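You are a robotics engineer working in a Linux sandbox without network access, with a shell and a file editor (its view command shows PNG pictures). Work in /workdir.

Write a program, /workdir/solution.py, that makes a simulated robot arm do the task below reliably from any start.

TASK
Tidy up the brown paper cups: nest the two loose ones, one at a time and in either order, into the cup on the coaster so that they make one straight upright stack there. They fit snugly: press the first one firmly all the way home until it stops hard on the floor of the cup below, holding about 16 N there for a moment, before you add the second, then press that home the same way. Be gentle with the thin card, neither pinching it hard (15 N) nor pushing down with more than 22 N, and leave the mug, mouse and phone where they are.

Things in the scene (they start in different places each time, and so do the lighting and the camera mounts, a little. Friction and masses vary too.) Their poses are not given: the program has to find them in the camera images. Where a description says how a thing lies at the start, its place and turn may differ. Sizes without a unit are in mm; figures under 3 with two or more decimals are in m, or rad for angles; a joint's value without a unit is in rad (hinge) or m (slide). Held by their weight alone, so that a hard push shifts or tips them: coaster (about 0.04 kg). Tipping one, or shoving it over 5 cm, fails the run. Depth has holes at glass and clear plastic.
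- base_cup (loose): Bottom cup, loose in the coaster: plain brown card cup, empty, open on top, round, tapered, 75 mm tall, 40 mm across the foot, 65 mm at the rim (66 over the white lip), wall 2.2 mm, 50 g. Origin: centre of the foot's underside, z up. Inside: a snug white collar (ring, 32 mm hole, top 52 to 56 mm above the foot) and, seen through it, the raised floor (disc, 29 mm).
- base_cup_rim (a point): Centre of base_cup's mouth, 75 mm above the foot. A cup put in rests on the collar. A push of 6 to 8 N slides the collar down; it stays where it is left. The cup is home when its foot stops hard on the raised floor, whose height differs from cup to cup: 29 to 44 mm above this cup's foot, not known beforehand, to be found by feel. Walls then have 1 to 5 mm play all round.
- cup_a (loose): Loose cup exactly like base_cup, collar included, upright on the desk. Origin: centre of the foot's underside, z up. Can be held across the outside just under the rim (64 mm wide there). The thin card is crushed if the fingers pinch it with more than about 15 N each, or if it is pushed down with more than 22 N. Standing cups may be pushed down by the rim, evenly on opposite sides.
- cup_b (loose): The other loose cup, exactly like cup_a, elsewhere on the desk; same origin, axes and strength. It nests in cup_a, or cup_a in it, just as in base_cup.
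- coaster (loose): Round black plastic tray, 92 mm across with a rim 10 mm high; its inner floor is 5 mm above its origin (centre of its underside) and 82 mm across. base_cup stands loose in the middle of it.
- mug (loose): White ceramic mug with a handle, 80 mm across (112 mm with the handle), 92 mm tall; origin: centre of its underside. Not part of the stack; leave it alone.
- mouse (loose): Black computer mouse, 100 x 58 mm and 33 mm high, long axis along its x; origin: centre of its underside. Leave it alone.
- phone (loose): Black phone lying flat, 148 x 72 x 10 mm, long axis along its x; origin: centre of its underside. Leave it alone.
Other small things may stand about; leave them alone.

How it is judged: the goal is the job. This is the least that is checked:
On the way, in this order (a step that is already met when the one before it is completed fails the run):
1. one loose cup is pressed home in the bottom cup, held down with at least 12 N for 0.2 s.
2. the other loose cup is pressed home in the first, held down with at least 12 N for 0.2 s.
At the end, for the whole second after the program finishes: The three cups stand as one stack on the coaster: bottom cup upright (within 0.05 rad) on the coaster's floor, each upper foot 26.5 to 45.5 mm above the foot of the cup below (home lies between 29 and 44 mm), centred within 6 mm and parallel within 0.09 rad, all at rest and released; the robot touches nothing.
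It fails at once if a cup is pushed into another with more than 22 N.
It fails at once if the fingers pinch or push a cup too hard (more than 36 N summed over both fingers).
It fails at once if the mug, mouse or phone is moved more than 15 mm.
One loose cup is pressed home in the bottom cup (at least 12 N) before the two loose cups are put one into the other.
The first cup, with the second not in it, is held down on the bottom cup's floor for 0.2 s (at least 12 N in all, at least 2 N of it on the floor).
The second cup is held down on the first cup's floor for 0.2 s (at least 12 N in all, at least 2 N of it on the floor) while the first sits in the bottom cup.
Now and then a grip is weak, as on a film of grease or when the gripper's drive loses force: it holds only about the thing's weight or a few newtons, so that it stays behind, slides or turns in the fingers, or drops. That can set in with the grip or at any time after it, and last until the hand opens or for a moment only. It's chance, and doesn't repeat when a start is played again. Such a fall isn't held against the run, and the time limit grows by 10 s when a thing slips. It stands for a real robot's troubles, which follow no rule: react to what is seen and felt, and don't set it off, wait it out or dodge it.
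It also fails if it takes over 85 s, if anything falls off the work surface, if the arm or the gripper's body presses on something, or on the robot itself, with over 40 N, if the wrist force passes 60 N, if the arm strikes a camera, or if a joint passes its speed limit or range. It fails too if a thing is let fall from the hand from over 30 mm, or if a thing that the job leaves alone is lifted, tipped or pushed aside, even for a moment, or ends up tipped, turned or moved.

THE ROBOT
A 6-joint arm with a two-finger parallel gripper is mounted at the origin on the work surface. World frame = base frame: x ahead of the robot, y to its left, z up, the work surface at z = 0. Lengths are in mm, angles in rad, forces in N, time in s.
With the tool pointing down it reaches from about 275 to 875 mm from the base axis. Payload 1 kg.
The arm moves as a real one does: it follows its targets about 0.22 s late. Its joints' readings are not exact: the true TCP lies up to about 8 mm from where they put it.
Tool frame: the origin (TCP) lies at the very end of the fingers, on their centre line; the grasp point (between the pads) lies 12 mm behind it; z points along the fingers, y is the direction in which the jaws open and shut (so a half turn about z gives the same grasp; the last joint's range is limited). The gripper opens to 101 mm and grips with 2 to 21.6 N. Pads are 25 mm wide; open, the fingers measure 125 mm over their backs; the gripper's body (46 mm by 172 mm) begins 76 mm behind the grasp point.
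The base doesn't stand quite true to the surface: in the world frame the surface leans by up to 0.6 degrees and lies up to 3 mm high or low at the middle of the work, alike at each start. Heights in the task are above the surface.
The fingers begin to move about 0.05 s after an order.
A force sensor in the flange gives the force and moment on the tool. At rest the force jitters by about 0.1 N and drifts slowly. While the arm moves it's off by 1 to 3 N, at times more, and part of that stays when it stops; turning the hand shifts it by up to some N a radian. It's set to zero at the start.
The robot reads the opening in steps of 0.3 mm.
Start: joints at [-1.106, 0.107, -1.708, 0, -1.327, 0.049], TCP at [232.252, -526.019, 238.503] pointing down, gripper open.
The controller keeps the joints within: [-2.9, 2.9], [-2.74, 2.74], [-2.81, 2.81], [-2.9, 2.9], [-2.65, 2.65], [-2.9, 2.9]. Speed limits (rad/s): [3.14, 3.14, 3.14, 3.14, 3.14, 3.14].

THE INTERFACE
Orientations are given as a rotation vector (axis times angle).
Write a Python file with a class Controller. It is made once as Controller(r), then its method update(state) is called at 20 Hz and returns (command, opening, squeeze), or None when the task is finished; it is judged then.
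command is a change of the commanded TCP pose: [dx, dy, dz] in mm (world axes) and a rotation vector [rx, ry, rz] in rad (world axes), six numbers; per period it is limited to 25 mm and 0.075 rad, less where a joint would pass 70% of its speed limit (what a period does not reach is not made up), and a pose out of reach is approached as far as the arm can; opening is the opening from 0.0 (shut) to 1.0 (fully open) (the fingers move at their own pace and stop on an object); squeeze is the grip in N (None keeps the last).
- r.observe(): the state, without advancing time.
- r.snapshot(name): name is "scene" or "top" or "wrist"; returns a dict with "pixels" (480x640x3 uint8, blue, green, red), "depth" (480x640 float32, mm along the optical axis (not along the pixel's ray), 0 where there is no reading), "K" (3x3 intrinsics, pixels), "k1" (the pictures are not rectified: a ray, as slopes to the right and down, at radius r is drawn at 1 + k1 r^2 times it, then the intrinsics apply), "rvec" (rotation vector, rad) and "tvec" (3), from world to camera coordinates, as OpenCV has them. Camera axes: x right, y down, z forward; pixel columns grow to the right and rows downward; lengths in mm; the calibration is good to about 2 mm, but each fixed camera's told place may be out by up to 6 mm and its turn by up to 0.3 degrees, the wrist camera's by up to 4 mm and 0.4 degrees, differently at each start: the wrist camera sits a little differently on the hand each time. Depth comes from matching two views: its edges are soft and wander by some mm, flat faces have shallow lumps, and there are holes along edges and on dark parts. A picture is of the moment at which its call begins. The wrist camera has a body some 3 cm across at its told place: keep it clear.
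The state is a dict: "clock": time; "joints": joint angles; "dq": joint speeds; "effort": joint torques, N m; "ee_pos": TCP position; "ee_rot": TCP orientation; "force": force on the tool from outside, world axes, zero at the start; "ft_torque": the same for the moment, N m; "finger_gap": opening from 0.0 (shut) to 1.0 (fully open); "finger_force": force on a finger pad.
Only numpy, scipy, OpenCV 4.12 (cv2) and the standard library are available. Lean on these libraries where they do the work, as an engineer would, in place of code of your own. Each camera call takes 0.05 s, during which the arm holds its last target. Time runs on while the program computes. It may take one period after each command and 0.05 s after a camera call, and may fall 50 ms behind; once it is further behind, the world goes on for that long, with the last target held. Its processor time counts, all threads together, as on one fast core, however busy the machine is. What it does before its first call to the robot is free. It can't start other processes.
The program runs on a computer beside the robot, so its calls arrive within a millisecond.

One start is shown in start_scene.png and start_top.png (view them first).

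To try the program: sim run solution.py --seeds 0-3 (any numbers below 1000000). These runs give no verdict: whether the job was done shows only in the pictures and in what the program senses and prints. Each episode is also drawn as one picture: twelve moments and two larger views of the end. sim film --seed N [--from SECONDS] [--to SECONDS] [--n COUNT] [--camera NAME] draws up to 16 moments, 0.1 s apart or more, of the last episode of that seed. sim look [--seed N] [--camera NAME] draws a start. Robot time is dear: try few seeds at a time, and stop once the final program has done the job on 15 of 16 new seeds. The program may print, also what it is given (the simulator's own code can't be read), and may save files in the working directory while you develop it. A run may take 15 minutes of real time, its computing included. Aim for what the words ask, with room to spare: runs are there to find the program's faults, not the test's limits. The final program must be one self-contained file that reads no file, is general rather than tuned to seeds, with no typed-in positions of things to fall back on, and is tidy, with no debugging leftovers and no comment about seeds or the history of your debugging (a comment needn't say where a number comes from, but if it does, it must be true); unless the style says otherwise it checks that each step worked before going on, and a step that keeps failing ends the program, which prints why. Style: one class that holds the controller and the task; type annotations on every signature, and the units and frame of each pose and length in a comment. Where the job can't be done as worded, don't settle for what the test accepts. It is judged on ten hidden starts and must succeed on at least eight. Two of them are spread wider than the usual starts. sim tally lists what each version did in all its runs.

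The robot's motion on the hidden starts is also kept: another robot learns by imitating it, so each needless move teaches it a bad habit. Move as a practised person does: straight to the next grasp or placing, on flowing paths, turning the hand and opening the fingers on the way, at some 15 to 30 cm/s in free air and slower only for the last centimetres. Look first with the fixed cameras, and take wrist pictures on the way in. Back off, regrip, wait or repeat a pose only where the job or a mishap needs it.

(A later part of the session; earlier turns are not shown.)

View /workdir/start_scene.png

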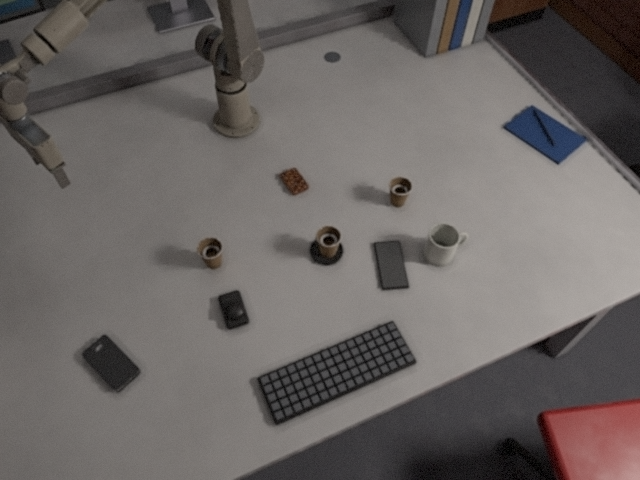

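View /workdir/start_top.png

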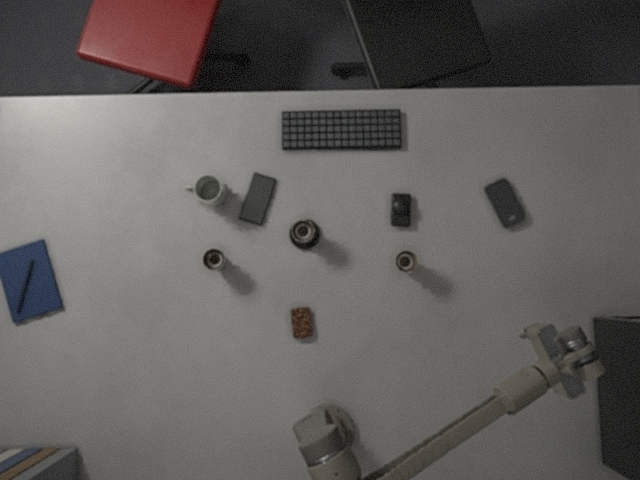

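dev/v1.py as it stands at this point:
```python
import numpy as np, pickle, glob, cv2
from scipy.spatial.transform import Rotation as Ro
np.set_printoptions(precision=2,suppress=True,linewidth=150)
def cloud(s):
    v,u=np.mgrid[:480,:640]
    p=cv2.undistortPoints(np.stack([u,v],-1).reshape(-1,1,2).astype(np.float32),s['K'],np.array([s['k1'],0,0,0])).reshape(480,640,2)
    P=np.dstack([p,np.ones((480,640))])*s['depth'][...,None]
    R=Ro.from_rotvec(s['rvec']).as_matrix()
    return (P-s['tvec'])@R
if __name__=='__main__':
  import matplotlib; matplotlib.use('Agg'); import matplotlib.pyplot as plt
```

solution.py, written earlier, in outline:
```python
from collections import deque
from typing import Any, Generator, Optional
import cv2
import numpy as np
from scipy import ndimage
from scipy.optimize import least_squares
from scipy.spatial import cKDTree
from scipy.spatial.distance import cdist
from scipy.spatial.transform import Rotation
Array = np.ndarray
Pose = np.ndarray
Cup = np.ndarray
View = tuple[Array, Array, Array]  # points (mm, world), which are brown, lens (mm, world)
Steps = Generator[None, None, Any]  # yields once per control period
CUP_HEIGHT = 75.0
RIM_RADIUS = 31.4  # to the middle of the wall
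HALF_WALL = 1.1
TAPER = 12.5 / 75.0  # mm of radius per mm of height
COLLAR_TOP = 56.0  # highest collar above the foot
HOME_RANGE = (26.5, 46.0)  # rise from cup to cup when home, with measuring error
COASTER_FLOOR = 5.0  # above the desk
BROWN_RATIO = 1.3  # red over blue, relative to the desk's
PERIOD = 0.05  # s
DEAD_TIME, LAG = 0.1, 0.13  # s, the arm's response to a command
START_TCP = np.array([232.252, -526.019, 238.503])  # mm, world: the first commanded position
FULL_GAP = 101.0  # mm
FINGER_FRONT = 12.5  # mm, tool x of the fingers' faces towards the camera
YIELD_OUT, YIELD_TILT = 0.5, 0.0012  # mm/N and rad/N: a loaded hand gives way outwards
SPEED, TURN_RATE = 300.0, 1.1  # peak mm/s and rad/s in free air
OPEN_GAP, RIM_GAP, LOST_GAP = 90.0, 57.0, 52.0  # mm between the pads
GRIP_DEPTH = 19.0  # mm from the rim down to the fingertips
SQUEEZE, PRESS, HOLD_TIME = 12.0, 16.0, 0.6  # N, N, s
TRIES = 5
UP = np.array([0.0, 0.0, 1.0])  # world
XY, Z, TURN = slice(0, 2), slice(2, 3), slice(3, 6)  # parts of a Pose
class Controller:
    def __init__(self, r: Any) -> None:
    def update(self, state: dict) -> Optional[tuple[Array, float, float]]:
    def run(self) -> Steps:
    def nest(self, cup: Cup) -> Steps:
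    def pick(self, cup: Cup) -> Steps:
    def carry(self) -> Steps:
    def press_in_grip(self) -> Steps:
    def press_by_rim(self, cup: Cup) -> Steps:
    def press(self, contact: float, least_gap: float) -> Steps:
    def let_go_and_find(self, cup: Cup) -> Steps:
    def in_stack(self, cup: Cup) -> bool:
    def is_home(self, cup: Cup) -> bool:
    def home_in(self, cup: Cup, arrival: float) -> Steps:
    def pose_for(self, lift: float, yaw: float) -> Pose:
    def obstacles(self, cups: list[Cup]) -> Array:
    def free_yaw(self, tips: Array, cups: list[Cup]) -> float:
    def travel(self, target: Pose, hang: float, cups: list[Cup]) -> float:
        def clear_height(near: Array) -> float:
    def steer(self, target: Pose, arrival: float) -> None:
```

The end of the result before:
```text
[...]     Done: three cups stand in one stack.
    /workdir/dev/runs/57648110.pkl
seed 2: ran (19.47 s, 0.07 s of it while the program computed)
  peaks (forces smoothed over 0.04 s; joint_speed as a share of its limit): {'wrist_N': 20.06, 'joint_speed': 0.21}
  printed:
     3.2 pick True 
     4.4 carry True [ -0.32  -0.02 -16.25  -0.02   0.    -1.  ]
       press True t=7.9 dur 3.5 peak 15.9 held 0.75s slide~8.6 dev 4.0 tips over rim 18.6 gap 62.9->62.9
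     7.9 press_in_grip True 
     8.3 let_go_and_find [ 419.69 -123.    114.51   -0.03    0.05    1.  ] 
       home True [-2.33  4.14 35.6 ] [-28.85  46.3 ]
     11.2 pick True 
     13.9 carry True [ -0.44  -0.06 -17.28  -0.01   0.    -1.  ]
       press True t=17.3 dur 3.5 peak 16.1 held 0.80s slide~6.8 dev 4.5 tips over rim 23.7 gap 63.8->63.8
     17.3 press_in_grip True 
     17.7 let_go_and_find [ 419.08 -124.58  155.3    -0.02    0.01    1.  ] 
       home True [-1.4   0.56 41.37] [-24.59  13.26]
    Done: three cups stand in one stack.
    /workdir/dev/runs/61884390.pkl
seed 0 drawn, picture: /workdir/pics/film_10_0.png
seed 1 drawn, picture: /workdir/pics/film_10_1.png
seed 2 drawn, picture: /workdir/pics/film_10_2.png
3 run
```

```bash
cd /workdir/dev; cat > show.py <<'E'
import sys
from v1 import *
log,pics,x=pickle.load(open('runs/%s.pkl'%sys.argv[1],'rb'));a,b=map(float,sys.argv[2:4]);k=int(sys.argv[4]) if len(sys.argv)>4 else 1
np.set_printoptions(precision=1,linewidth=200)
for l in [l for l in log if a<=l['clock']<=b][::k]:
    print('%.2f'%l['clock'],l['tag'][:7],l['plan'][:3],l['ee_pos']-l['plan'][:3],'tr',l['trim'][:3],'F',l['force'],l['load'] and round(l['load'],1),'g%.1f %.1f'%(l['finger_gap']*101,l['finger_force']),l['held'][0],(l['held'][1,:2]*1000).round(),l['stack'][0])
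ims=[cv2.putText(cv2.resize(cv2.convertScaleAbs(p[2]['pixels'],alpha=1.4),(400,300)),'%.2f'%p[1]['clock'],(5,20),0,.7,(0,0,255),2) for p in pics if a<=p[1]['clock']<=b][:25]
ims+=[ims[0]*0]*(-len(ims)%5)
cv2.imwrite('a.png',np.vstack([np.hstack(ims[i:i+5]) for i in range(0,len(ims),5)]))
E
python3 show.py 61884390 1.8 9
```

View /workdir/dev/a.png

View /workdir/pics/film_10_2.png

```text
1.82 pick [ 461.  -234.5  120. ] [-29.5 -39.9  20. ] tr [-0.2 -0.1  2.2] F [ 0.9  1.5 -0.5] None g90.1 0.0 [0. 0. 0.] [0. 0.] [ 421.  -127.8   82.9]
1.88 pick [ 472.5 -219.9  114. ] [-33.4 -44.7  21.9] tr [-0.2 -0.1  2.2] F [0.3 0.7 0.5] None g90.1 0.0 [0. 0. 0.] [0. 0.] [ 421.  -127.8   82.9]
1.98 pick [ 477.5 -213.7  111.4] [-25.2 -32.5  16.6] tr [-0.2 -0.1  2.2] F [ 0.4  2.3 -1.3] None g90.1 0.0 [0. 0. 0.] [0. 0.] [ 421.  -127.8   82.9]
2.02 pick [ 481.9 -208.4  109.2] [-25.  -30.4  15.2] tr [-0.2 -0.1  2.2] F [-0.5  1.7 -0.4] None g90.1 0.0 [0. 0. 0.] [0. 0.] [ 421.  -127.8   82.9]
2.08 pick [ 488.8 -200.6  105.8] [-25.9 -30.9  15.5] tr [-0.2 -0.1  2.2] F [ 0.2  1.4 -1. ] None g90.1 0.0 [0. 0. 0.] [0. 0.] [ 421.  -127.8   82.9]
2.17 pick [ 491.2 -198.   104.7] [-17.4 -19.5  11.1] tr [-0.2 -0.1  2.2] F [ 0.7  2.7 -0.1] None g90.1 0.0 [0. 0. 0.] [0. 0.] [ 421.  -127.8   82.9]
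2.23 pick [ 492.6 -196.3  102.9] [-15.1 -16.5  10.7] tr [-0.2 -0.1  2.2] F [-0.4  1.9 -0.5] None g90.1 0.0 [0. 0. 0.] [0. 0.] [ 421.  -127.8   82.9]
2.27 pick [ 493.1 -195.5   99.7] [-11.4 -12.8  11.8] tr [-0.2 -0.1  2.2] F [ 0.5  1.8 -0.3] None g90.1 0.0 [0. 0. 0.] [0. 0.] [ 421.  -127.8   82.9]
2.33 pick [ 493.1 -195.3   95.3] [-7.7 -9.1 14.3] tr [-0.3 -0.1  2.1] F [0.3 2.1 0.1] None g90.1 0.0 [0. 0. 0.] [0. 0.] [ 421.  -127.8   82.9]
2.38 pick [ 493.  -195.3   83.8] [-5.  -6.6 23.6] tr [-0.3 -0.2  2.1] F [-0.   2.2  0.1] None g90.1 0.0 [0. 0. 0.] [0. 0.] [ 421.  -127.8   82.9]
2.48 pick [ 493.  -195.2   77.5] [-2.1 -3.3 23.6] tr [-0.3 -0.2  2.1] F [-0.1  1.7 -0.6] None g90.1 0.0 [0. 0. 0.] [0. 0.] [ 421.  -127.8   82.9]
2.52 pick [ 493.  -195.    71.4] [-1.1 -2.8 26.2] tr [-0.3 -0.2  2.1] F [-0.2  2.3  0.3] None g90.1 0.0 [0. 0. 0.] [0. 0.] [ 421.  -127.8   82.9]
2.58 pick [ 493.  -194.8   65.9] [ 0.6 -2.8 27.6] tr [-0.4 -0.2  2.1] F [0.6 2.1 1.5] None g90.1 0.0 [0. 0. 0.] [0. 0.] [ 421.  -127.8   82.9]
2.62 pick [ 493.  -194.7   61.4] [ 1.2 -2.7 26.5] tr [-0.4 -0.2  2. ] F [0.8 1.3 0.8] None g90.1 0.0 [0. 0. 0.] [0. 0.] [ 421.  -127.8   82.9]
2.67 pick [ 493.  -194.6   58.5] [ 0.2 -2.  22.9] tr [-0.4 -0.2  2. ] F [-0.3  2.1 -0.3] None g90.1 0.0 [0. 0. 0.] [0. 0.] [ 421.  -127.8   82.9]
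2.73 pick [ 493.  -194.6   57.4] [-0.8 -1.3 17.6] tr [-0.4 -0.2  1.9] F [ 1.2  2.6 -1. ] None g90.1 0.0 [0. 0. 0.] [0. 0.] [ 421.  -127.8   82.9]
2.77 pick [ 493.  -194.6   57.4] [-1.4 -0.9 12.4] tr [-0.4 -0.2  1.9] F [ 0.4  2.6 -0.9] None g90.1 0.0 [0. 0. 0.] [0. 0.] [ 421.  -127.8   82.9]
2.83 pick [ 493.  -194.6   57.4] [-1.5 -0.7  8.8] tr [-0.3 -0.2  1.8] F [-0.6  1.8 -0.8] None g90.1 0.0 [0. 0. 0.] [0. 0.] [ 421.  -127.8   82.9]
2.88 pick [ 493.  -194.6   57.4] [-1.1 -0.7  6.5] tr [-0.3 -0.2  1.8] F [-0.   2.1 -0.8] None g90.1 0.0 [0. 0. 0.] [0. 0.] [ 421.  -127.8   82.9]
2.92 pick [ 493.  -194.6   57.4] [-0.7 -0.6  5.2] tr [-0.2 -0.1  1.6] F [ 0.   2.5 -0.5] None g90.1 0.0 [0. 0. 0.] [0. 0.] [ 421.  -127.8   82.9]
2.98 pick [ 493.  -194.6   57.4] [-0.4 -0.7  4.3] tr [-0.2 -0.1  1.5] F [ 0.4  1.9 -0.1] None g87.0 0.0 [0. 0. 0.] [0. 0.] [ 421.  -127.8   82.9]
3.02 pick [ 493.  -194.6   57.4] [-0.1 -0.6  3.7] tr [-0.2 -0.   1.3] F [ 0.4  1.5 -0.4] None g81.0 0.0 [0. 0. 0.] [0. 0.] [ 421.  -127.8   82.9]
3.08 pick [ 493.  -194.6   57.4] [ 0.  -0.5  3.2] tr [-0.2  0.   1.1] F [0.2 1.5 0.1] None g74.4 0.0 [0. 0. 0.] [0. 0.] [ 421.  -127.8   82.9]
3.12 pick [ 493.  -194.6   57.4] [ 0.1 -0.5  2.8] tr [-0.2  0.   0.8] F [ 0.2  1.8 -0.2] None g67.6 0.0 [0. 0. 0.] [0. 0.] [ 421.  -127.8   82.9]
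3.17 carry [ 493.  -194.6   57.4] [ 0.1 -0.4  2.6] tr [-0.2  0.1  0.6] F [0.2 1.8 0.8] None g62.9 12.0 [ -0.2   0.  -16.4] [2. 2.] [ 421.  -127.8   82.9]
3.23 carry [ 493.  -194.6   60.1] [ 0.2 -0.4 -0. ] tr [-0.3  0.1  0.4] F [-0.1  1.5  1.7] None g62.9 12.0 [ -0.2   0.  -16.4] [2. 2.] [ 421.  -127.8   82.9]
3.27 carry [ 493.  -194.6   67.4] [ 0.2 -0.4 -7.4] tr [-0.3  0.2  0.2] F [-0.2  1.6  1.5] None g62.9 12.0 [ -0.2   0.  -16.4] [2. 2.] [ 421.  -127.8   82.9]
3.33 carry [ 493.  -194.6   78.3] [  0.1  -0.3 -18.3] tr [-0.3  0.2  0. ] F [0.9 1.1 1.1] None g62.9 12.0 [ -0.2   0.  -16.4] [2. 2.] [ 421.  -127.8   82.9]
3.38 carry [ 493.  -194.6   91.7] [ -1.8   0.7 -31. ] tr [-0.2  0.1  0. ] F [ 0.8  1.4 -0.9] None g62.9 12.0 [ -0.2   0.  -16.4] [2. 2.] [ 421.  -127.8   82.9]
3.42 carry [ 493.  -194.6  106.4] [ -4.5   1.9 -42.6] tr [-0.1  0.1  0.1] F [-0.4  1.7 -2.4] None g62.9 12.0 [ -0.2   0.  -16.4] [2. 2.] [ 421.  -127.8   82.9]
3.48 carry [ 493.  -194.6  135.3] [ -4.7   1.8 -64.6] tr [-0.   0.1  0.2] F [-0.8  2.1 -2.4] None g62.9 12.0 [ -0.3  -0.2 -16.3] [-20.  -9.] [ 421.  -127.8   82.9]
3.58 carry [ 490.9 -192.6  147.3] [  1.4  -1.4 -53.7] tr [-0.   0.1  0.1] F [0.8 2.2 0.1] None g62.9 12.0 [ -0.3  -0.2 -16.3] [-20.  -9.] [ 421.  -127.8   82.9]
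3.62 carry [ 485.2 -187.4  156.3] [  8.4  -7.2 -51.6] tr [-0.   0.1  0.1] F [ 1.2  0.7 -1.1] None g62.9 12.0 [ -0.3  -0.2 -16.3] [-20.  -9.] [ 421.  -127.8   82.9]
3.67 carry [ 476.8 -179.6  161.1] [ 14.7 -14.2 -45.7] tr [-0.   0.1  0.1] F [ 0.3  0.4 -1.2] None g62.9 12.0 [ -0.3  -0.2 -16.3] [-20.  -9.] [ 421.  -127.8   82.9]
3.73 carry [ 455.7 -160.   161.5] [ 33.3 -31.6 -34.6] tr [-0.   0.1  0.1] F [-0.3  1.  -0.4] None g62.9 12.0 [ -0.3  -0.  -16.3] [-21.   3.] [ 422.  -127.1   78.9]
3.83 carry [ 444.9 -149.9  161.5] [ 38.5 -34.1 -13. ] tr [-0.   0.1  0.1] F [0.5 2.1 0.8] None g62.9 12.0 [ -0.3  -0.  -16.3] [-21.   3.] [ 422.  -127.1   78.9]
3.88 carry [ 435.3 -140.6  161.5] [ 43.5 -38.6  -7. ] tr [-0.   0.1  0.1] F [1.9 0.9 0.8] None g62.9 12.0 [ -0.3  -0.  -16.3] [-21.   3.] [ 422.  -127.1   78.9]
3.92 carry [ 427.6 -133.2  160.8] [ 42.5 -38.5  -3.2] tr [-0.   0.1  0.1] F [1.8 1.1 0.2] None g62.9 12.0 [ -0.3  -0.  -16.3] [-21.   3.] [ 422.  -127.1   78.9]
3.98 carry [ 422.8 -128.4  158.8] [ 36.1 -32.9   0.7] tr [-0.   0.1  0. ] F [-0.3  3.  -0.5] None g62.9 12.0 [ -0.3  -0.  -16.3] [-21.   3.] [ 422.  -127.1   78.9]
4.03 carry [ 421.5 -127.1  155.8] [ 28.4 -25.2   5.1] tr [-0.   0.1  0. ] F [ 0.5  2.1 -1.3] None g62.9 12.0 [ -0.3  -0.  -16.3] [-21.   3.] [ 422.  -127.1   78.9]
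4.08 carry [ 421.5 -127.1  147.7] [ 20.9 -18.1  14.1] tr [-0.   0.1  0. ] F [ 1.   1.9 -0.4] None g62.9 12.0 [ -0.3  -0.  -16.3] [-20.   2.] [ 422.  -127.1   78.9]
4.17 carry [ 421.5 -127.1  143.1] [10.  -8.  16.2] tr [-0.   0.1  0. ] F [-1.   2.4 -0.2] None g62.9 12.0 [ -0.3  -0.  -16.3] [-20.   2.] [ 422.  -127.1   78.9]
4.22 carry [ 421.5 -127.1  138.5] [ 6.8 -5.4 18.3] tr [-0.  0.  0.] F [ 0.1  2.5 -0.1] None g62.9 12.0 [ -0.3  -0.  -16.3] [-20.   2.] [ 422.  -127.1   78.9]
4.28 carry [ 421.6 -127.1  134.2] [ 5.3 -3.6 19.3] tr [-0.  0. -0.] F [0.8 2.2 0.3] None g62.9 12.0 [ -0.3  -0.  -16.3] [-20.   2.] [ 422.  -127.1   78.9]
4.33 carry [ 421.6 -127.1  130.4] [ 3.9 -2.5 18.7] tr [-0.  -0.  -0.1] F [ 1.3  1.8 -0.7] None g62.9 12.0 [ -0.3  -0.  -16.3] [-20.   2.] [ 422.  -127.1   78.9]
4.38 press_i [ 421.6 -127.1  126.5] [ 2.2 -1.6 18. ] tr [-0.  -0.  -0.1] F [-0.2  2.1 -0.2] -0.3 g62.9 12.0 [ -0.3  -0.  -16.3] [-20.   2.] [ 422.  -127.1   78.9]
4.42 press_i [ 421.6 -127.1  123.6] [ 1.4 -1.  16.3] tr [-0.  -0.  -0.1] F [-0.6  2.1 -0.4] -0.1 g62.9 12.0 [ -0.3  -0.  -16.3] [-20.   2.] [ 422.  -127.1   78.9]
4.47 press_i [ 421.6 -127.1  122. ] [ 0.9 -0.9 13.8] tr [ 0.  -0.1 -0.1] F [ 0.1  2.4 -0.3] -0.1 g62.9 12.0 [ -0.3  -0.  -16.3] [-20.   2.] [ 422.  -127.1   78.9]
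4.53 press_i [ 421.6 -127.1  121.1] [ 0.5 -0.7 11.1] tr [ 0.  -0.1 -0.1] F [-0.2  2.  -0.1] 0.0 g62.9 12.0 [ -0.3  -0.  -16.3] [-20.   2.] [ 422.  -127.1   78.9]
4.58 press_i [ 421.6 -127.1  120.2] [ 0.3 -0.5  8.9] tr [ 0.  -0.1 -0.1] F [ 0.5  2.9 -0.1] 0.1 g62.9 12.0 [ -0.3  -0.  -16.3] [-20.   2.] [ 422.  -127.1   78.9]
4.62 press_i [ 421.6 -127.1  119.3] [ 0.1 -0.3  7.3] tr [ 0.1 -0.1 -0.1] F [ 0.2  1.8 -0.7] -0.2 g62.9 12.0 [ -0.3  -0.  -16.3] [-20.   2.] [ 422.  -127.1   78.9]
4.67 press_i [ 421.6 -127.1  118.4] [ 0.1 -0.3  6.4] tr [ 0.1 -0.1 -0.1] F [ 0.3  1.7 -0.1] -0.2 g62.9 12.0 [ -0.3  -0.  -16.3] [-20.   2.] [ 422.  -127.1   78.9]
4.72 press_i [ 421.6 -127.1  117.5] [ 0.3 -0.3  5.9] tr [ 0.1 -0.1 -0.1] F [ 0.8  1.9 -0.4] -0.0 g62.9 12.0 [ -0.3  -0.  -16.3] [-20.   2.] [ 422.  -127.1   78.9]
4.78 press_i [ 421.6 -127.1  116.6] [ 0.3 -0.3  5.5] tr [ 0.  -0.  -0.1] F [ 1.4  1.9 -0.8] -0.3 g62.9 12.0 [ -0.3  -0.  -16.3] [-20.   2.] [ 422.  -127.1   78.9]
4.83 press_i [ 421.6 -127.1  115.7] [ 0.4 -0.3  5.3] tr [ 0.  -0.  -0.1] F [ 0.5  2.5 -0.8] -0.2 g62.9 12.0 [ -0.3  -0.  -16.3] [-20.   2.] [ 422.  -127.1   78.9]
4.88 press_i [ 421.6 -127.1  114.8] [ 0.3 -0.3  5.1] tr [-0.  -0.  -0.1] F [ 0.9  1.6 -0.3] 0.0 g62.9 12.0 [ -0.3  -0.  -16.3] [-20.   2.] [ 422.  -127.1   78.9]
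4.92 press_i [ 421.6 -127.1  113.9] [ 0.8 -0.4  5.9] tr [-0.1  0.  -0.1] F [-0.3  1.8  2.5] 1.4 g62.9 12.0 [ -0.3  -0.  -16.3] [-20.   2.] [ 422.  -127.1   78.9]
4.97 press_i [ 421.6 -127.1  113. ] [ 1.5 -0.5  6.9] tr [-0.2  0.1 -0.1] F [-0.7  2.2  3.7] 3.4 g62.9 12.0 [ -0.3  -0.  -16.3] [-20.   2.] [ 422.  -127.1   78.9]
5.03 press_i [ 421.6 -127.1  112.1] [ 2.1 -0.7  7.8] tr [-0.4  0.1 -0.1] F [-0.4  2.5  5.4] 3.4 g62.9 12.0 [ -0.3  -0.  -16.3] [-20.   2.] [ 422.  -127.1   78.9]
5.08 press_i [ 421.6 -127.1  111.2] [ 2.5 -0.7  8.5] tr [-0.6  0.2 -0.1] F [-0.5  2.9  6.2] 2.7 g62.9 12.0 [ -0.3  -0.  -16.3] [-20.   2.] [ 422.  -127.1   78.9]
5.12 press_i [ 421.6 -127.1  110.3] [ 2.2 -0.7  8.5] tr [-0.8  0.3 -0.1] F [-0.4  2.2  6. ] 1.6 g62.9 12.0 [ -0.3  -0.  -16.3] [-20.   2.] [ 422.  -127.1   78.9]
5.17 press_i [ 421.6 -127.1  109.4] [ 1.5 -0.5  8.2] tr [-1.   0.3 -0.1] F [-0.8  2.7  6. ] 1.5 g62.9 12.0 [ -0.3  -0.  -16.3] [-20.   2.] [ 422.  -127.1   78.9]
5.22 press_i [ 421.6 -127.1  108.5] [ 1.1 -0.4  8. ] tr [-1.1  0.3 -0.1] F [-1.1  2.5  5.9] 1.4 g62.9 12.0 [ -0.3  -0.  -16.3] [-20.   2.] [ 422.  -127.1   78.9]
5.28 press_i [ 421.6 -127.1  107.6] [ 1.2 -0.5  8.1] tr [-1.2  0.4 -0.1] F [-0.7  2.3  6.3] 1.6 g62.9 12.0 [ -0.3  -0.  -16.3] [-20.   2.] [ 422.  -127.1   78.9]
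5.33 press_i [ 421.6 -127.1  106.7] [ 1.1 -0.5  8.2] tr [-1.3  0.4 -0.1] F [-0.5  2.4  6.4] 1.9 g62.9 12.0 [ -0.3  -0.  -16.3] [-20.   2.] [ 422.  -127.1   78.9]
5.38 press_i [ 421.6 -127.1  105.8] [ 1.1 -0.4  8.2] tr [-1.4  0.5 -0.1] F [-1.   3.2  6.2] 1.8 g62.9 12.0 [ -0.3  -0.  -16.3] [-20.   2.] [ 422.  -127.1   78.9]
5.42 press_i [ 421.6 -127.1  104.9] [ 1.  -0.4  8.2] tr [-1.5  0.5 -0.1] F [-0.8  3.   6.3] 1.8 g62.9 12.0 [ -0.3  -0.  -16.3] [-20.   2.] [ 422.  -127.1   78.9]
5.47 press_i [ 421.6 -127.1  104. ] [ 1.  -0.4  8.2] tr [-1.6  0.5 -0.1] F [-0.3  2.3  6.2] 1.7 g62.9 12.0 [ -0.3  -0.  -16.3] [-20.   2.] [ 422.  -127.1   78.9]
5.53 press_i [ 421.6 -127.1  103.1] [ 0.9 -0.4  8.2] tr [-1.6  0.6 -0.1] F [-1.2  2.6  5.9] 1.5 g62.9 12.0 [ -0.3  -0.  -16.3] [-20.   2.] [ 422.  -127.1   78.9]
5.58 press_i [ 421.6 -127.1  102.2] [ 0.8 -0.4  8.3] tr [-1.7  0.6 -0.1] F [-0.8  2.7  6.3] 1.6 g62.9 12.0 [ -0.3  -0.  -16.3] [-20.   2.] [ 422.  -127.1   78.9]
5.62 press_i [ 421.6 -127.1  101.3] [ 0.8 -0.4  8.3] tr [-1.8  0.6 -0.1] F [-0.4  2.3  6.3] 1.8 g62.9 12.0 [ -0.3  -0.  -16.3] [-20.   2.] [ 422.  -127.1   78.9]
5.67 press_i [ 421.6 -127.1  100.4] [ 0.8 -0.4  8.3] tr [-1.9  0.7 -0.1] F [-0.4  2.1  6.3] 1.8 g62.9 12.0 [ -0.3  -0.  -16.3] [-20.   2.] [ 422.  -127.1   78.9]
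5.72 press_i [ 421.6 -127.1   99.5] [ 0.7 -0.4  8.3] tr [-1.9  0.7 -0.1] F [-0.   2.2  6.6] 2.0 g62.9 12.0 [ -0.3  -0.  -16.3] [-20.   2.] [ 422.  -127.1   78.9]
5.78 press_i [ 421.6 -127.1   98.6] [ 0.7 -0.4  8.4] tr [-2.   0.7 -0.1] F [-0.3  1.9  6.5] 2.1 g62.9 12.0 [ -0.3  -0.  -16.3] [-20.   2.] [ 422.  -127.1   78.9]
5.83 press_i [ 421.6 -127.1   97.7] [ 0.7 -0.4  8.4] tr [-2.1  0.8 -0.1] F [-0.3  2.   6.8] 2.1 g62.9 12.0 [ -0.3  -0.  -16.3] [-20.   2.] [ 422.  -127.1   78.9]
5.88 press_i [ 421.6 -127.1   96.8] [ 0.7 -0.4  8.4] tr [-2.1  0.8 -0.1] F [-0.3  2.1  6.5] 2.1 g62.9 12.0 [ -0.3  -0.  -16.3] [-20.   2.] [ 422.  -127.1   78.9]
5.92 press_i [ 421.6 -127.1   95.9] [ 0.7 -0.3  8.4] tr [-2.2  0.8 -0.1] F [-1.2  2.   6.7] 2.1 g62.9 12.0 [ -0.3  -0.  -16.3] [-20.   2.] [ 422.  -127.1   78.9]
5.97 press_i [ 421.6 -127.1   95. ] [ 0.7 -0.4  8.5] tr [-2.2  0.9 -0.1] F [-0.4  2.3  6.3] 2.0 g62.9 12.0 [ -0.3  -0.  -16.3] [-20.   2.] [ 422.  -127.1   78.9]
6.03 press_i [ 421.6 -127.1   94.1] [ 0.6 -0.3  8.5] tr [-2.3  0.9 -0.1] F [0.1 2.4 6.4] 1.8 g62.9 12.0 [ -0.3  -0.  -16.3] [-20.   2.] [ 422.  -127.1   78.9]
6.08 press_i [ 421.6 -127.1   93.2] [ 0.7 -0.4  8.5] tr [-2.4  0.9 -0.1] F [-0.2  2.1  6.6] 1.9 g62.9 12.0 [ -0.3  -0.  -16.3] [-20.   2.] [ 422.  -127.1   78.9]
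6.12 press_i [ 421.6 -127.1   92.3] [ 0.6 -0.4  8.6] tr [-2.4  1.  -0.1] F [0.1 2.  6.3] 1.9 g62.9 12.0 [ -0.3  -0.  -16.3] [-20.   2.] [ 422.  -127.1   78.9]
6.17 press_i [ 421.6 -127.1   91.4] [ 0.6 -0.4  8.6] tr [-2.5  1.  -0.1] F [0.1 2.2 6.6] 1.9 g62.9 12.0 [ -0.3  -0.  -16.3] [-20.   2.] [ 422.  -127.1   78.9]
6.22 press_i [ 421.6 -127.1   90.5] [ 0.7 -0.4  8.7] tr [-2.5  1.  -0.1] F [0.2 2.  6.4] 2.0 g62.9 12.0 [ -0.3  -0.  -16.3] [-20.   2.] [ 422.  -127.1   78.9]
6.28 press_i [ 421.6 -127.1   89.6] [ 0.7 -0.4  8.7] tr [-2.6  1.1 -0.1] F [0.3 1.3 5.8] 1.6 g62.9 12.0 [ -0.3  -0.  -16.3] [-20.   2.] [ 422.  -127.1   78.9]
6.33 press_i [ 421.6 -127.1   88.7] [ 0.8 -0.4  9.2] tr [-2.7  1.1 -0.1] F [0.2 1.6 7.9] 2.4 g62.9 12.0 [ -0.3  -0.  -16.3] [-20.   2.] [ 422.  -127.1   78.9]
6.38 press_i [ 421.6 -127.1   87.8] [ 1.  -0.4 10. ] tr [-2.8  1.2 -0.1] F [-0.8  2.2  9.7] 4.3 g62.9 12.0 [ -0.3  -0.  -16.3] [-20.   2.] [ 422.  -127.1   78.9]
6.42 press_i [ 421.6 -127.1   87. ] [ 1.5 -0.6 10.8] tr [-2.9  1.2 -0.1] F [-1.1  2.2 11.2] 5.9 g62.9 12.0 [ -0.3  -0.  -16.3] [-20.   2.] [ 422.  -127.1   78.9]
6.47 press_i [ 421.6 -127.1   86.4] [ 1.8 -0.6 11.5] tr [-3.1  1.3 -0.1] F [-1.9  2.6 12.5] 7.3 g62.9 12.0 [ -0.3  -0.  -16.3] [-20.   2.] [ 422.  -127.1   78.9]
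6.53 press_i [ 421.6 -127.1   85.8] [ 2.1 -0.7 12. ] tr [-3.3  1.3 -0.1] F [-2.2  2.3 13.7] 8.6 g62.9 12.0 [ -0.3  -0.  -16.3] [-20.   2.] [ 422.  -127.1   78.9]
6.58 press_i [ 421.6 -127.1   85.3] [ 2.2 -0.7 12.5] tr [-3.5  1.4 -0.1] F [-2.1  2.3 14.6] 9.6 g62.9 12.0 [ -0.3  -0.  -16.3] [-20.   2.] [ 422.  -127.1   78.9]
6.62 press_i [ 421.6 -127.1   84.9] [ 2.2 -0.7 12.8] tr [-3.7  1.5 -0.1] F [-2.2  2.4 16.2] 10.9 g62.9 12.0 [ -0.3  -0.  -16.3] [-20.   2.] [ 422.  -127.1   78.9]
6.67 press_i [ 421.6 -127.1   84.6] [ 2.1 -0.7 13.1] tr [-3.9  1.5 -0.1] F [-2.3  2.9 16.7] 11.9 g62.9 12.0 [ -0.3  -0.  -16.3] [-20.   2.] [ 422.  -127.1   78.9]
6.72 press_i [ 421.6 -127.1   84.4] [ 2.1 -0.7 13.3] tr [-4.1  1.6 -0.1] F [-2.4  3.  17.4] 12.5 g62.9 12.0 [ -0.3  -0.  -16.3] [-20.   2.] [ 422.  -127.1   78.9]
6.78 press_i [ 421.6 -127.1   84.2] [ 2.  -0.7 13.6] tr [-4.3  1.7 -0.1] F [-2.2  2.9 18. ] 13.2 g62.9 12.0 [ -0.3  -0.  -16.3] [-20.   2.] [ 422.  -127.1   78.9]
6.83 press_i [ 421.6 -127.1   84. ] [ 1.7 -0.6 13.6] tr [-4.4  1.7 -0.1] F [-2.1  2.6 19.1] 14.0 g62.9 12.0 [ -0.3  -0.  -16.3] [-20.   2.] [ 422.  -127.1   78.9]
6.88 press_i [ 421.6 -127.1   83.9] [ 1.6 -0.6 13.7] tr [-4.6  1.8 -0.1] F [-1.8  2.5 19.5] 14.8 g62.9 12.0 [ -0.3  -0.  -16.3] [-20.   2.] [ 422.  -127.1   78.9]
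6.92 press_i [ 421.6 -127.1   83.9] [ 1.4 -0.6 13.8] tr [-4.7  1.8 -0.1] F [-1.4  3.1 19.8] 15.2 g62.9 12.0 [ -0.3  -0.  -16.3] [-20.   2.] [ 422.  -127.1   78.9]
6.97 press_i [ 421.6 -127.1   83.8] [ 1.3 -0.5 13.8] tr [-4.8  1.9 -0.1] F [-1.7  2.5 20. ] 15.4 g62.9 12.0 [ -0.3  -0.  -16.3] [-20.   2.] [ 422.  -127.1   78.9]
7.03 press_i [ 421.6 -127.1   83.8] [ 1.2 -0.5 13.8] tr [-5.   1.9 -0.1] F [-1.3  3.  20.2] 15.6 g62.9 12.0 [ -0.3  -0.  -16.3] [-20.   2.] [ 422.  -127.1   78.9]
7.08 press_i [ 421.6 -127.1   83.8] [ 1.1 -0.5 13.8] tr [-5.1  2.  -0.1] F [-1.   2.6 20.2] 15.6 g62.9 12.0 [ -0.3  -0.  -16.3] [-20.   2.] [ 422.  -127.1   78.9]
7.12 press_i [ 421.6 -127.1   83.7] [ 0.9 -0.5 13.8] tr [-5.2  2.  -0.1] F [-1.   2.4 20.2] 15.7 g62.9 12.0 [ -0.3  -0.  -16.3] [-20.   2.] [ 422.  -127.1   78.9]
7.17 press_i [ 421.6 -127.1   83.7] [ 0.9 -0.4 13.9] tr [-5.3  2.1 -0.1] F [-0.8  2.7 20.1] 15.7 g62.9 12.0 [ -0.3  -0.  -16.3] [-20.   2.] [ 422.  -127.1   78.9]
7.22 press_i [ 421.6 -127.1   83.7] [ 0.9 -0.4 14. ] tr [-5.3  2.1 -0.1] F [-1.2  2.3 20. ] 15.5 g62.9 12.0 [ -0.3  -0.  -16.3] [-20.   2.] [ 422.  -127.1   78.9]
7.28 press_i [ 421.6 -127.1   83.7] [ 0.8 -0.4 13.9] tr [-5.4  2.1 -0.1] F [-0.8  2.  20.7] 15.8 g62.9 12.0 [ -0.3  -0.  -16.3] [-20.   2.] [ 422.  -127.1   78.9]
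7.33 press_i [ 421.6 -127.1   83.7] [ 0.8 -0.4 13.9] tr [-5.5  2.2 -0.1] F [-0.8  2.1 20.1] 15.9 g62.9 12.0 [ -0.3  -0.  -16.3] [-20.   2.] [ 422.  -127.1   78.9]
7.38 press_i [ 421.6 -127.1   83.6] [ 0.7 -0.4 14. ] tr [-5.6  2.2 -0.1] F [-0.8  2.2 19.8] 15.4 g62.9 12.0 [ -0.3  -0.  -16.3] [-20.   2.] [ 422.  -127.1   78.9]
7.42 press_i [ 421.6 -127.1   83.6] [ 0.7 -0.4 14. ] tr [-5.6  2.3 -0.1] F [-0.8  2.2 19.8] 15.3 g62.9 12.0 [ -0.3  -0.  -16.3] [-20.   2.] [ 422.  -127.1   78.9]
7.47 press_i [ 421.6 -127.1   83.6] [ 0.7 -0.4 14.1] tr [-5.7  2.3 -0.1] F [-1.   1.9 20. ] 15.4 g62.9 12.0 [ -0.3  -0.  -16.3] [-20.   2.] [ 422.  -127.1   78.9]
7.53 press_i [ 421.6 -127.1   84.7] [ 0.7 -0.4 12.9] tr [-5.8  2.3 -0.1] F [-0.3  2.1 20.1] 15.6 g62.9 12.0 [ -0.3  -0.  -16.3] [-20.   2.] [ 422.  -127.1   78.9]
7.58 press_i [ 421.6 -127.1   87.5] [ 0.7 -0.4 10.2] tr [-5.8  2.4 -0.1] F [-0.3  2.  19.3] 14.8 g62.9 12.0 [ -0.3  -0.  -16.3] [-20.   2.] [ 422.  -127.1   78.9]
7.62 press_i [ 421.6 -127.1   91.1] [ 0.6 -0.4  6.6] tr [-5.9  2.4 -0.1] F [-0.2  1.9 17.9] 13.3 g62.9 12.0 [ -0.3  -0.  -16.3] [-20.   2.] [ 422.  -127.1   78.9]
7.67 press_i [ 421.6 -127.1   94.7] [ 0.2 -0.3  3. ] tr [-5.9  2.4 -0.1] F [ 1.2  0.8 15.2] 10.7 g62.9 12.0 [ -0.3  -0.  -16.3] [-20.   2.] [ 422.  -127.1   78.9]
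7.72 press_i [ 421.6 -127.1   97.5] [-0.6 -0.1  0.2] tr [-5.9  2.4 -0.1] F [ 2.1  0.5 11.6] 7.0 g62.9 12.0 [ -0.3  -0.  -16.3] [-20.   2.] [ 422.  -127.1   78.9]
7.78 press_i [ 421.6 -127.1   98.6] [-2.3  0.3 -0.6] tr [-5.7  2.4 -0.1] F [1.8 1.3 9. ] 4.5 g62.9 12.0 [ -0.3  -0.  -16.3] [-20.   2.] [ 422.  -127.1   78.9]
7.83 press_i [ 421.6 -127.1   98.6] [-4.   0.7 -0.4] tr [-5.5  2.4 -0.1] F [1.2 0.2 7.2] 2.7 g62.9 12.0 [ -0.3  -0.  -16.3] [-20.   2.] [ 422.  -127.1   78.9]
7.88 let_go_ [ 421.6 -127.1   98.6] [-5.   1.  -0.3] tr [-5.2  2.3 -0.1] F [ 1.3 -0.1  4.8] None g62.9 12.0 [ -0.3  -0.  -16.3] [-20.   2.] [ 422.  -127.1   78.9]
7.92 let_go_ [ 421.6 -127.1   98.6] [-5.5  2.  -0.3] tr [-4.7  2.1 -0.3] F [1.3 1.1 3.7] None g62.9 12.0 [ -0.3  -0.  -16.3] [-20.   2.] [ 422.  -127.1   78.9]
7.97 let_go_ [ 421.6 -127.1   98.6] [-7.5  3.2 -1.6] tr [-4.1  1.9 -0.4] F [0.3 1.8 0.6] None g66.0 0.0 [ -0.3  -0.  -16.3] [-20.   2.] [ 422.  -127.1   78.9]
8.03 let_go_ [ 421.6 -127.1   98.6] [-9.8  3.8 -3.6] tr [-3.1  1.5 -0.2] F [-0.2  2.2 -0.8] None g71.6 0.0 [ -0.3  -0.  -16.3] [-20.   2.] [ 422.  -127.1   78.9]
8.07 let_go_ [ 421.6 -127.1   98.6] [-9.   3.6 -3.3] tr [-2.2  1.1  0.1] F [-0.8  2.4  0.3] None g78.5 0.0 [ -0.3  -0.  -16.3] [-20.   2.] [ 422.  -127.1   78.9]
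8.12 let_go_ [ 421.6 -127.1   99.9] [-6.6  3.  -3.2] tr [-1.6  0.8  0.2] F [0.7 2.3 0.8] None g85.1 0.0 [ -0.3  -0.  -16.3] [-20.   2.] [ 422.  -127.1   78.9]
8.18 let_go_ [ 421.6 -127.1  103.4] [-5.6  2.6 -6. ] tr [-1.   0.6  0.3] F [ 0.1  1.6 -0.4] None g88.2 0.0 [ -0.3  -0.  -16.3] [-20.   2.] [ 422.  -127.1   78.9]
8.22 pick [ 421.6 -127.1  114.3] [ -5.5   2.5 -16.9] tr [-0.5  0.3  0.4] F [-0.4  1.8 -0.9] None g89.5 0.0 [ -0.3  -0.  -16.3] [-20.   2.] [ 419.7 -123.   114.5]
8.32 pick [ 421.7 -126.4  120.6] [ -4.6   1.3 -20. ] tr [-0.3  0.2  0.5] F [ 0.   2.2 -1. ] None g89.8 0.0 [ -0.3  -0.  -16.3] [-20.   2.] [ 419.7 -123.   114.5]
8.38 pick [ 422.  -124.3  126.5] [ -3.7  -1.2 -22.6] tr [-0.1  0.1  0.5] F [ 0.1  2.1 -1.2] None g90.1 0.0 [ -0.3  -0.  -16.3] [-20.   2.] [ 419.7 -123.   114.5]
8.43 pick [ 422.6 -121.   131.5] [ -3.8  -4.7 -23.1] tr [0.  0.1 0.5] F [ 0.9  1.4 -0.8] None g90.1 0.0 [ -0.3  -0.  -16.3] [-20.   2.] [ 419.7 -123.   114.5]
8.47 pick [ 423.4 -116.4  135. ] [ -3.7  -9.  -20.9] tr [0.1 0.1 0.5] F [ 0.5  1.1 -0.1] None g90.1 0.0 [ -0.3  -0.  -16.3] [-20.   2.] [ 419.7 -123.   114.5]
8.53 pick [ 424.3 -110.7  136.2] [ -3.  -13.5 -16.3] tr [0.1 0.1 0.5] F [ 0.6  1.3 -0.7] None g90.1 0.0 [ -0.3  -0.  -16.3] [-20.   2.] [ 419.7 -123.   114.5]
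8.57 pick [ 425.4 -103.9  136.2] [ -2.7 -18.2 -10.8] tr [0.1 0.1 0.5] F [ 0.5  1.2 -1. ] None g90.1 0.0 [ -0.3  -0.  -16.3] [-20.   2.] [ 419.7 -123.   114.5]
8.62 pick [426.7 -96.1 136.2] [ -2.9 -22.5  -6.8] tr [0.1 0.1 0.5] F [0.2 1.  0. ] None g90.1 0.0 [ -0.3  -0.  -16.3] [-20.   2.] [ 419.7 -123.   114.5]
8.68 pick [428.2 -87.4 136.1] [ -3.5 -26.6  -4.1] tr [0.  0.1 0.5] F [0.4 2.1 0. ] None g90.1 0.0 [ -0.3  -0.  -16.3] [-20.   2.] [ 419.7 -123.   114.5]
8.72 pick [429.8 -77.7 136.1] [ -4.5 -30.6  -2.6] tr [0.  0.1 0.5] F [ 1.2  1.3 -1.1] None g90.1 0.0 [ -0.3  -0.  -16.3] [-20.   2.] [ 419.7 -123.   114.5]
8.78 pick [431.5 -67.3 136. ] [ -5.4 -34.3  -1.7] tr [0.  0.1 0.5] F [ 0.4  1.  -0.3] None g90.1 0.0 [ -0.3  -0.  -16.3] [-20.   2.] [ 419.7 -123.   114.5]
8.82 pick [433.4 -56.1 136. ] [ -5.9 -37.9  -0.9] tr [0.  0.1 0.5] F [ 0.1  1.2 -0.2] None g90.1 0.0 [ -0.3  -0.  -16.3] [-20.   2.] [ 419.7 -123.   114.5]
8.88 pick [435.3 -44.3 135.9] [ -6.1 -41.4  -0.1] tr [0.  0.1 0.5] F [ 0.7  1.1 -0.7] None g90.1 0.0 [ -0.3  -0.  -16.3] [-20.   2.] [ 419.7 -123.   114.5]
8.93 pick [437.4 -31.8 135.9] [ -6.5 -44.5   0.4] tr [0.  0.1 0.4] F [-0.   1.6 -0.5] None g90.1 0.0 [ -0.3  -0.  -16.3] [-20.   2.] [ 419.7 -123.   114.5]
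8.97 pick [439.6 -18.8 135.8] [ -7.2 -47.4   0.3] tr [0.  0.1 0.4] F [0.6 1.1 0.1] None g90.1 0.0 [ -0.3  -0.  -16.3] [-20.   2.] [ 419.7 -123.   114.5]
```

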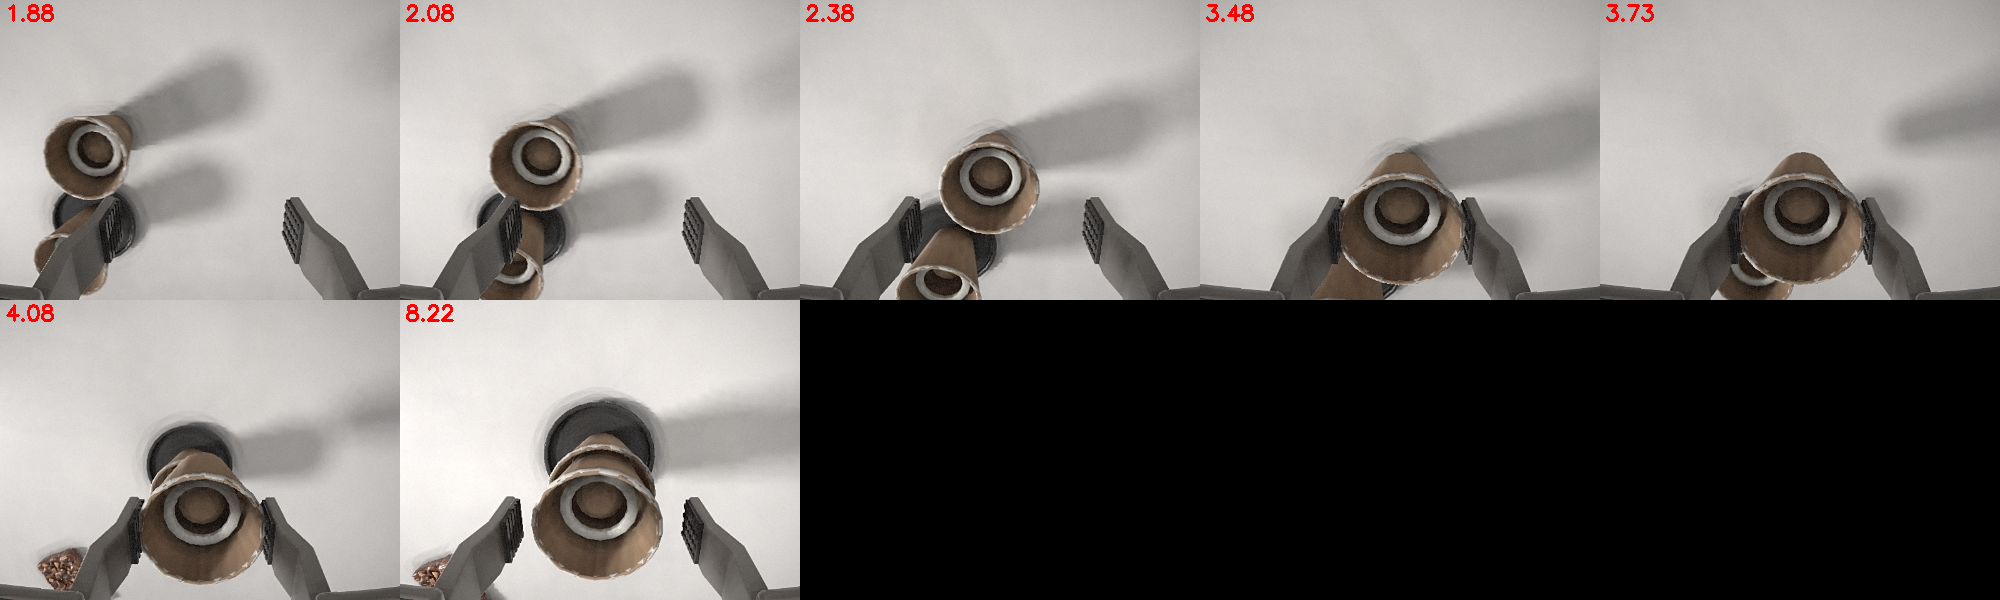

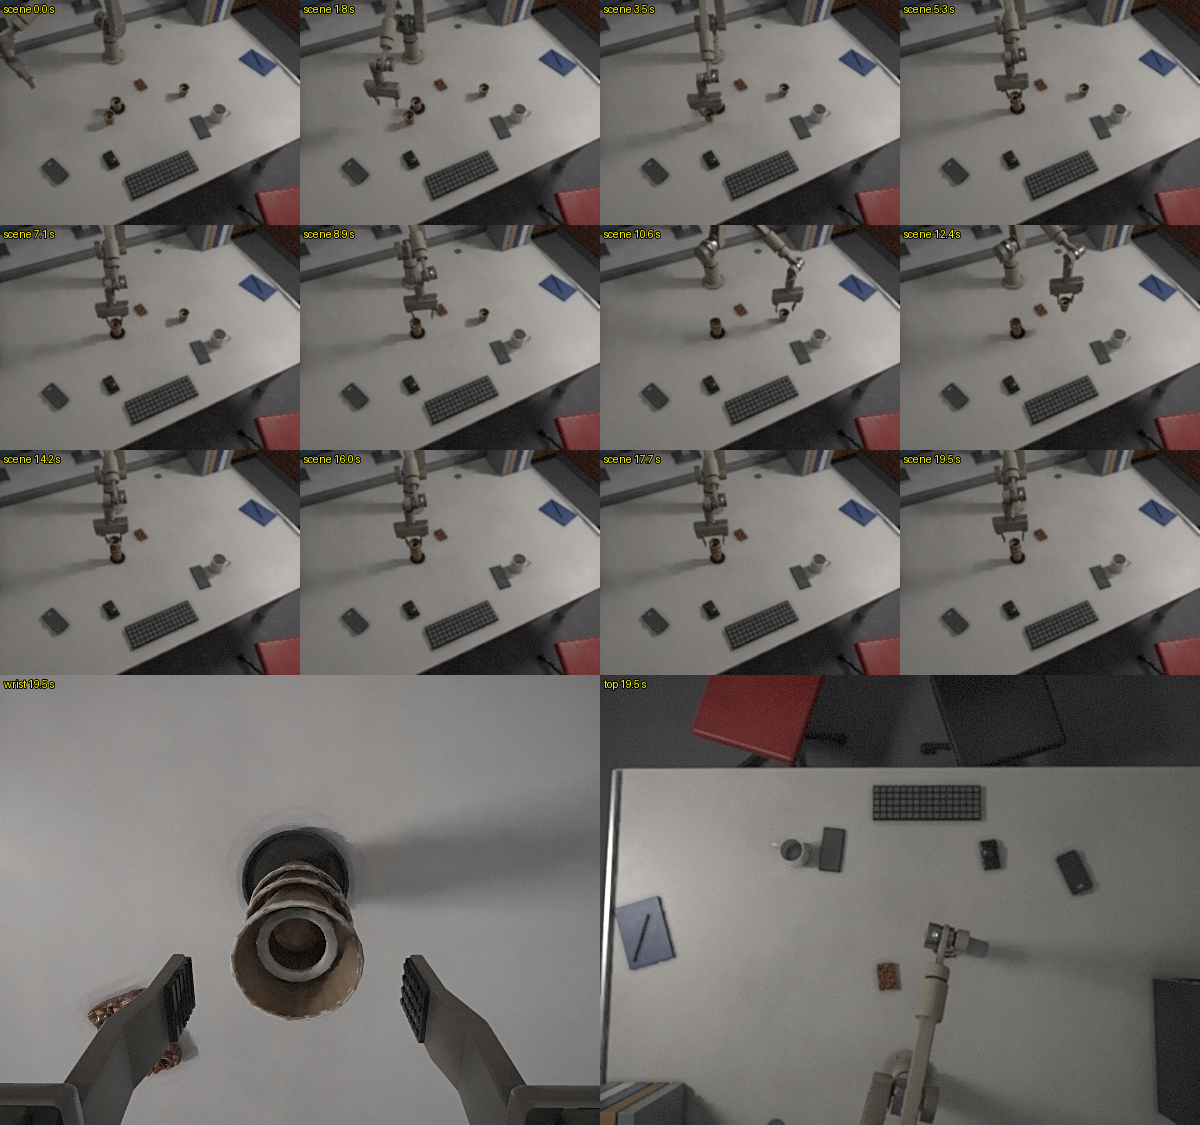

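```bash
cd /workdir/dev; cat > t2.py <<'E'
import sys,time;sys.path.insert(0,'..')
from v1 import *
import solution as S
from scipy.optimize import least_squares
np.set_printoptions(precision=3)
Q=[];P=[]
class R:
    def observe(s):return s.st
    def snapshot(s,n):return s.d[n]
for f in sorted(glob.glob('runs/*.pkl')):
    log,pics,x=pickle.load(open(f,'rb'))
    Q+=[l['joints'] for l in log[::5]];P+=[np.r_[l['ee_pos'],l['ee_rot']] for l in log[::5]]
    L=[l for l in log if l['load'] and l['load']>15]
    for l in (L[8],L[-3]):
        o=l['plan'][:2]/np.linalg.norm(l['plan'][:2]);c=S.Controller(None);e=c.pose_of(l)-l['plan']-l['trim'];t=np.array([o[1],-o[0]])
        print('r',np.linalg.norm(l['plan'][:2]).round(),'z',l['plan'][2].round(),'out/N',(e[:2]@o+.5*l['load'])/l['force'][2],'z/N',e[2]/l['force'][2],'tilt/N',(e[3:5]@t+.0012*l['load'])/l['force'][2])
    r=R();c=S.Controller(r);c.desk=x['desk'];c.mount_error=x['mount_error']
    for n,st,s in pics[2:5]:
        r.st=st;r.d={n:s};W=c.cloud(n,2)[0].reshape(-1,3);W=W[abs(c.height_of(W))<12]
        k=np.ones(len(W),bool)
        for _ in range(4):
            A=np.c_[W[:,:2],np.ones(len(W))];p=np.linalg.lstsq(A[k],W[k,2])[0];k=abs(A@p-W[:,2])<2
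        v=c.look(n);cup=c.standing_cup(v,np.r_[[l for l in log if l['tag']=='carry'][0]['plan'][:2],c.desk_height(st['ee_pos'])+75],(-18,18))
        print('  normal',-p[:2],cup[1,:2],cup[0,2]-np.r_[cup[0,:2],1]@p, 'top-wrist desk',c.desk_height(cup[0])-np.r_[cup[0,:2],1]@p)
Q=np.array(Q);P=np.array(P)
def res(x):
    q=Q.T;w=P[:,:3]-x[4]*Ro.from_rotvec(P[:,3:]).apply([0,0,1]);a=q[1]-q[2]
    r=x[1]+x[2]*np.sin(q[1])+x[3]*np.sin(a)+x[5]*np.cos(a);z=x[0]+x[2]*np.cos(q[1])+x[3]*np.cos(a)-x[5]*np.sin(a)
    return np.r_[w[:,0]-r*np.cos(q[0])+x[6]*np.sin(q[0]),w[:,1]-r*np.sin(q[0])-x[6]*np.cos(q[0]),w[:,2]-z]
o=least_squares(res,[250,0,400,400,250,0,0]);print(o.x,o.fun.std())
E
python3 t2.py
```

```text
r 604.0 z 88.0 out/N 0.6621869728825057 z/N 0.7819939877435668 tilt/N 0.0016017713751202561
r 602.0 z 129.0 out/N 0.6802572327599106 z/N 0.871807508138358 tilt/N 0.0018067296592505046
  normal [-0.017  0.008] [-0.02   0.005] 75.36352402274649 top-wrist desk -9.966535943683551
  normal [-0.017  0.008] [-0.022  0.011] 75.33324183126882 top-wrist desk -9.592483002529091
  normal [-0.017  0.007] [-0.017  0.013] 75.37205166766054 top-wrist desk -9.140294475911604
r 493.0 z 96.0 out/N 0.7026552190694372 z/N 0.7500603436350957 tilt/N 0.0015557392910440838
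r 495.0 z 129.0 out/N 0.6522976631770159 z/N 0.7021200348939056 tilt/N 0.0015459330454242457
  normal [-0.02   0.006] [-0.024  0.011] 75.41778313348867 top-wrist desk 2.4446196219683403
  normal [-0.019  0.005] [-0.015  0.009] 75.45537635810325 top-wrist desk 3.0666943962982387
  normal [-0.019  0.004] [-0.027  0.012] 75.42620064454361 top-wrist desk 3.753029614059213
r 440.0 z 84.0 out/N 0.7315120947854632 z/N 0.7002802833722972 tilt/N 0.0015347015725615822
r 439.0 z 128.0 out/N 0.6473951115585396 z/N 0.6712088032376698 tilt/N 0.0014790240074175171
  normal [-0.018  0.011] [-0.01   0.012] 75.35760745019743 top-wrist desk 2.4529242557463635
  normal [-0.018  0.01 ] [-0.025  0.016] 75.40968196260972 top-wrist desk 2.569979960292932
  normal [-0.019  0.01 ] [-0.023  0.018] 75.40398300688048 top-wrist desk 2.7554034681733444
[268.692   0.211 409.487 546.575 305.566  -0.025 -28.169] 0.036857772540916336
```

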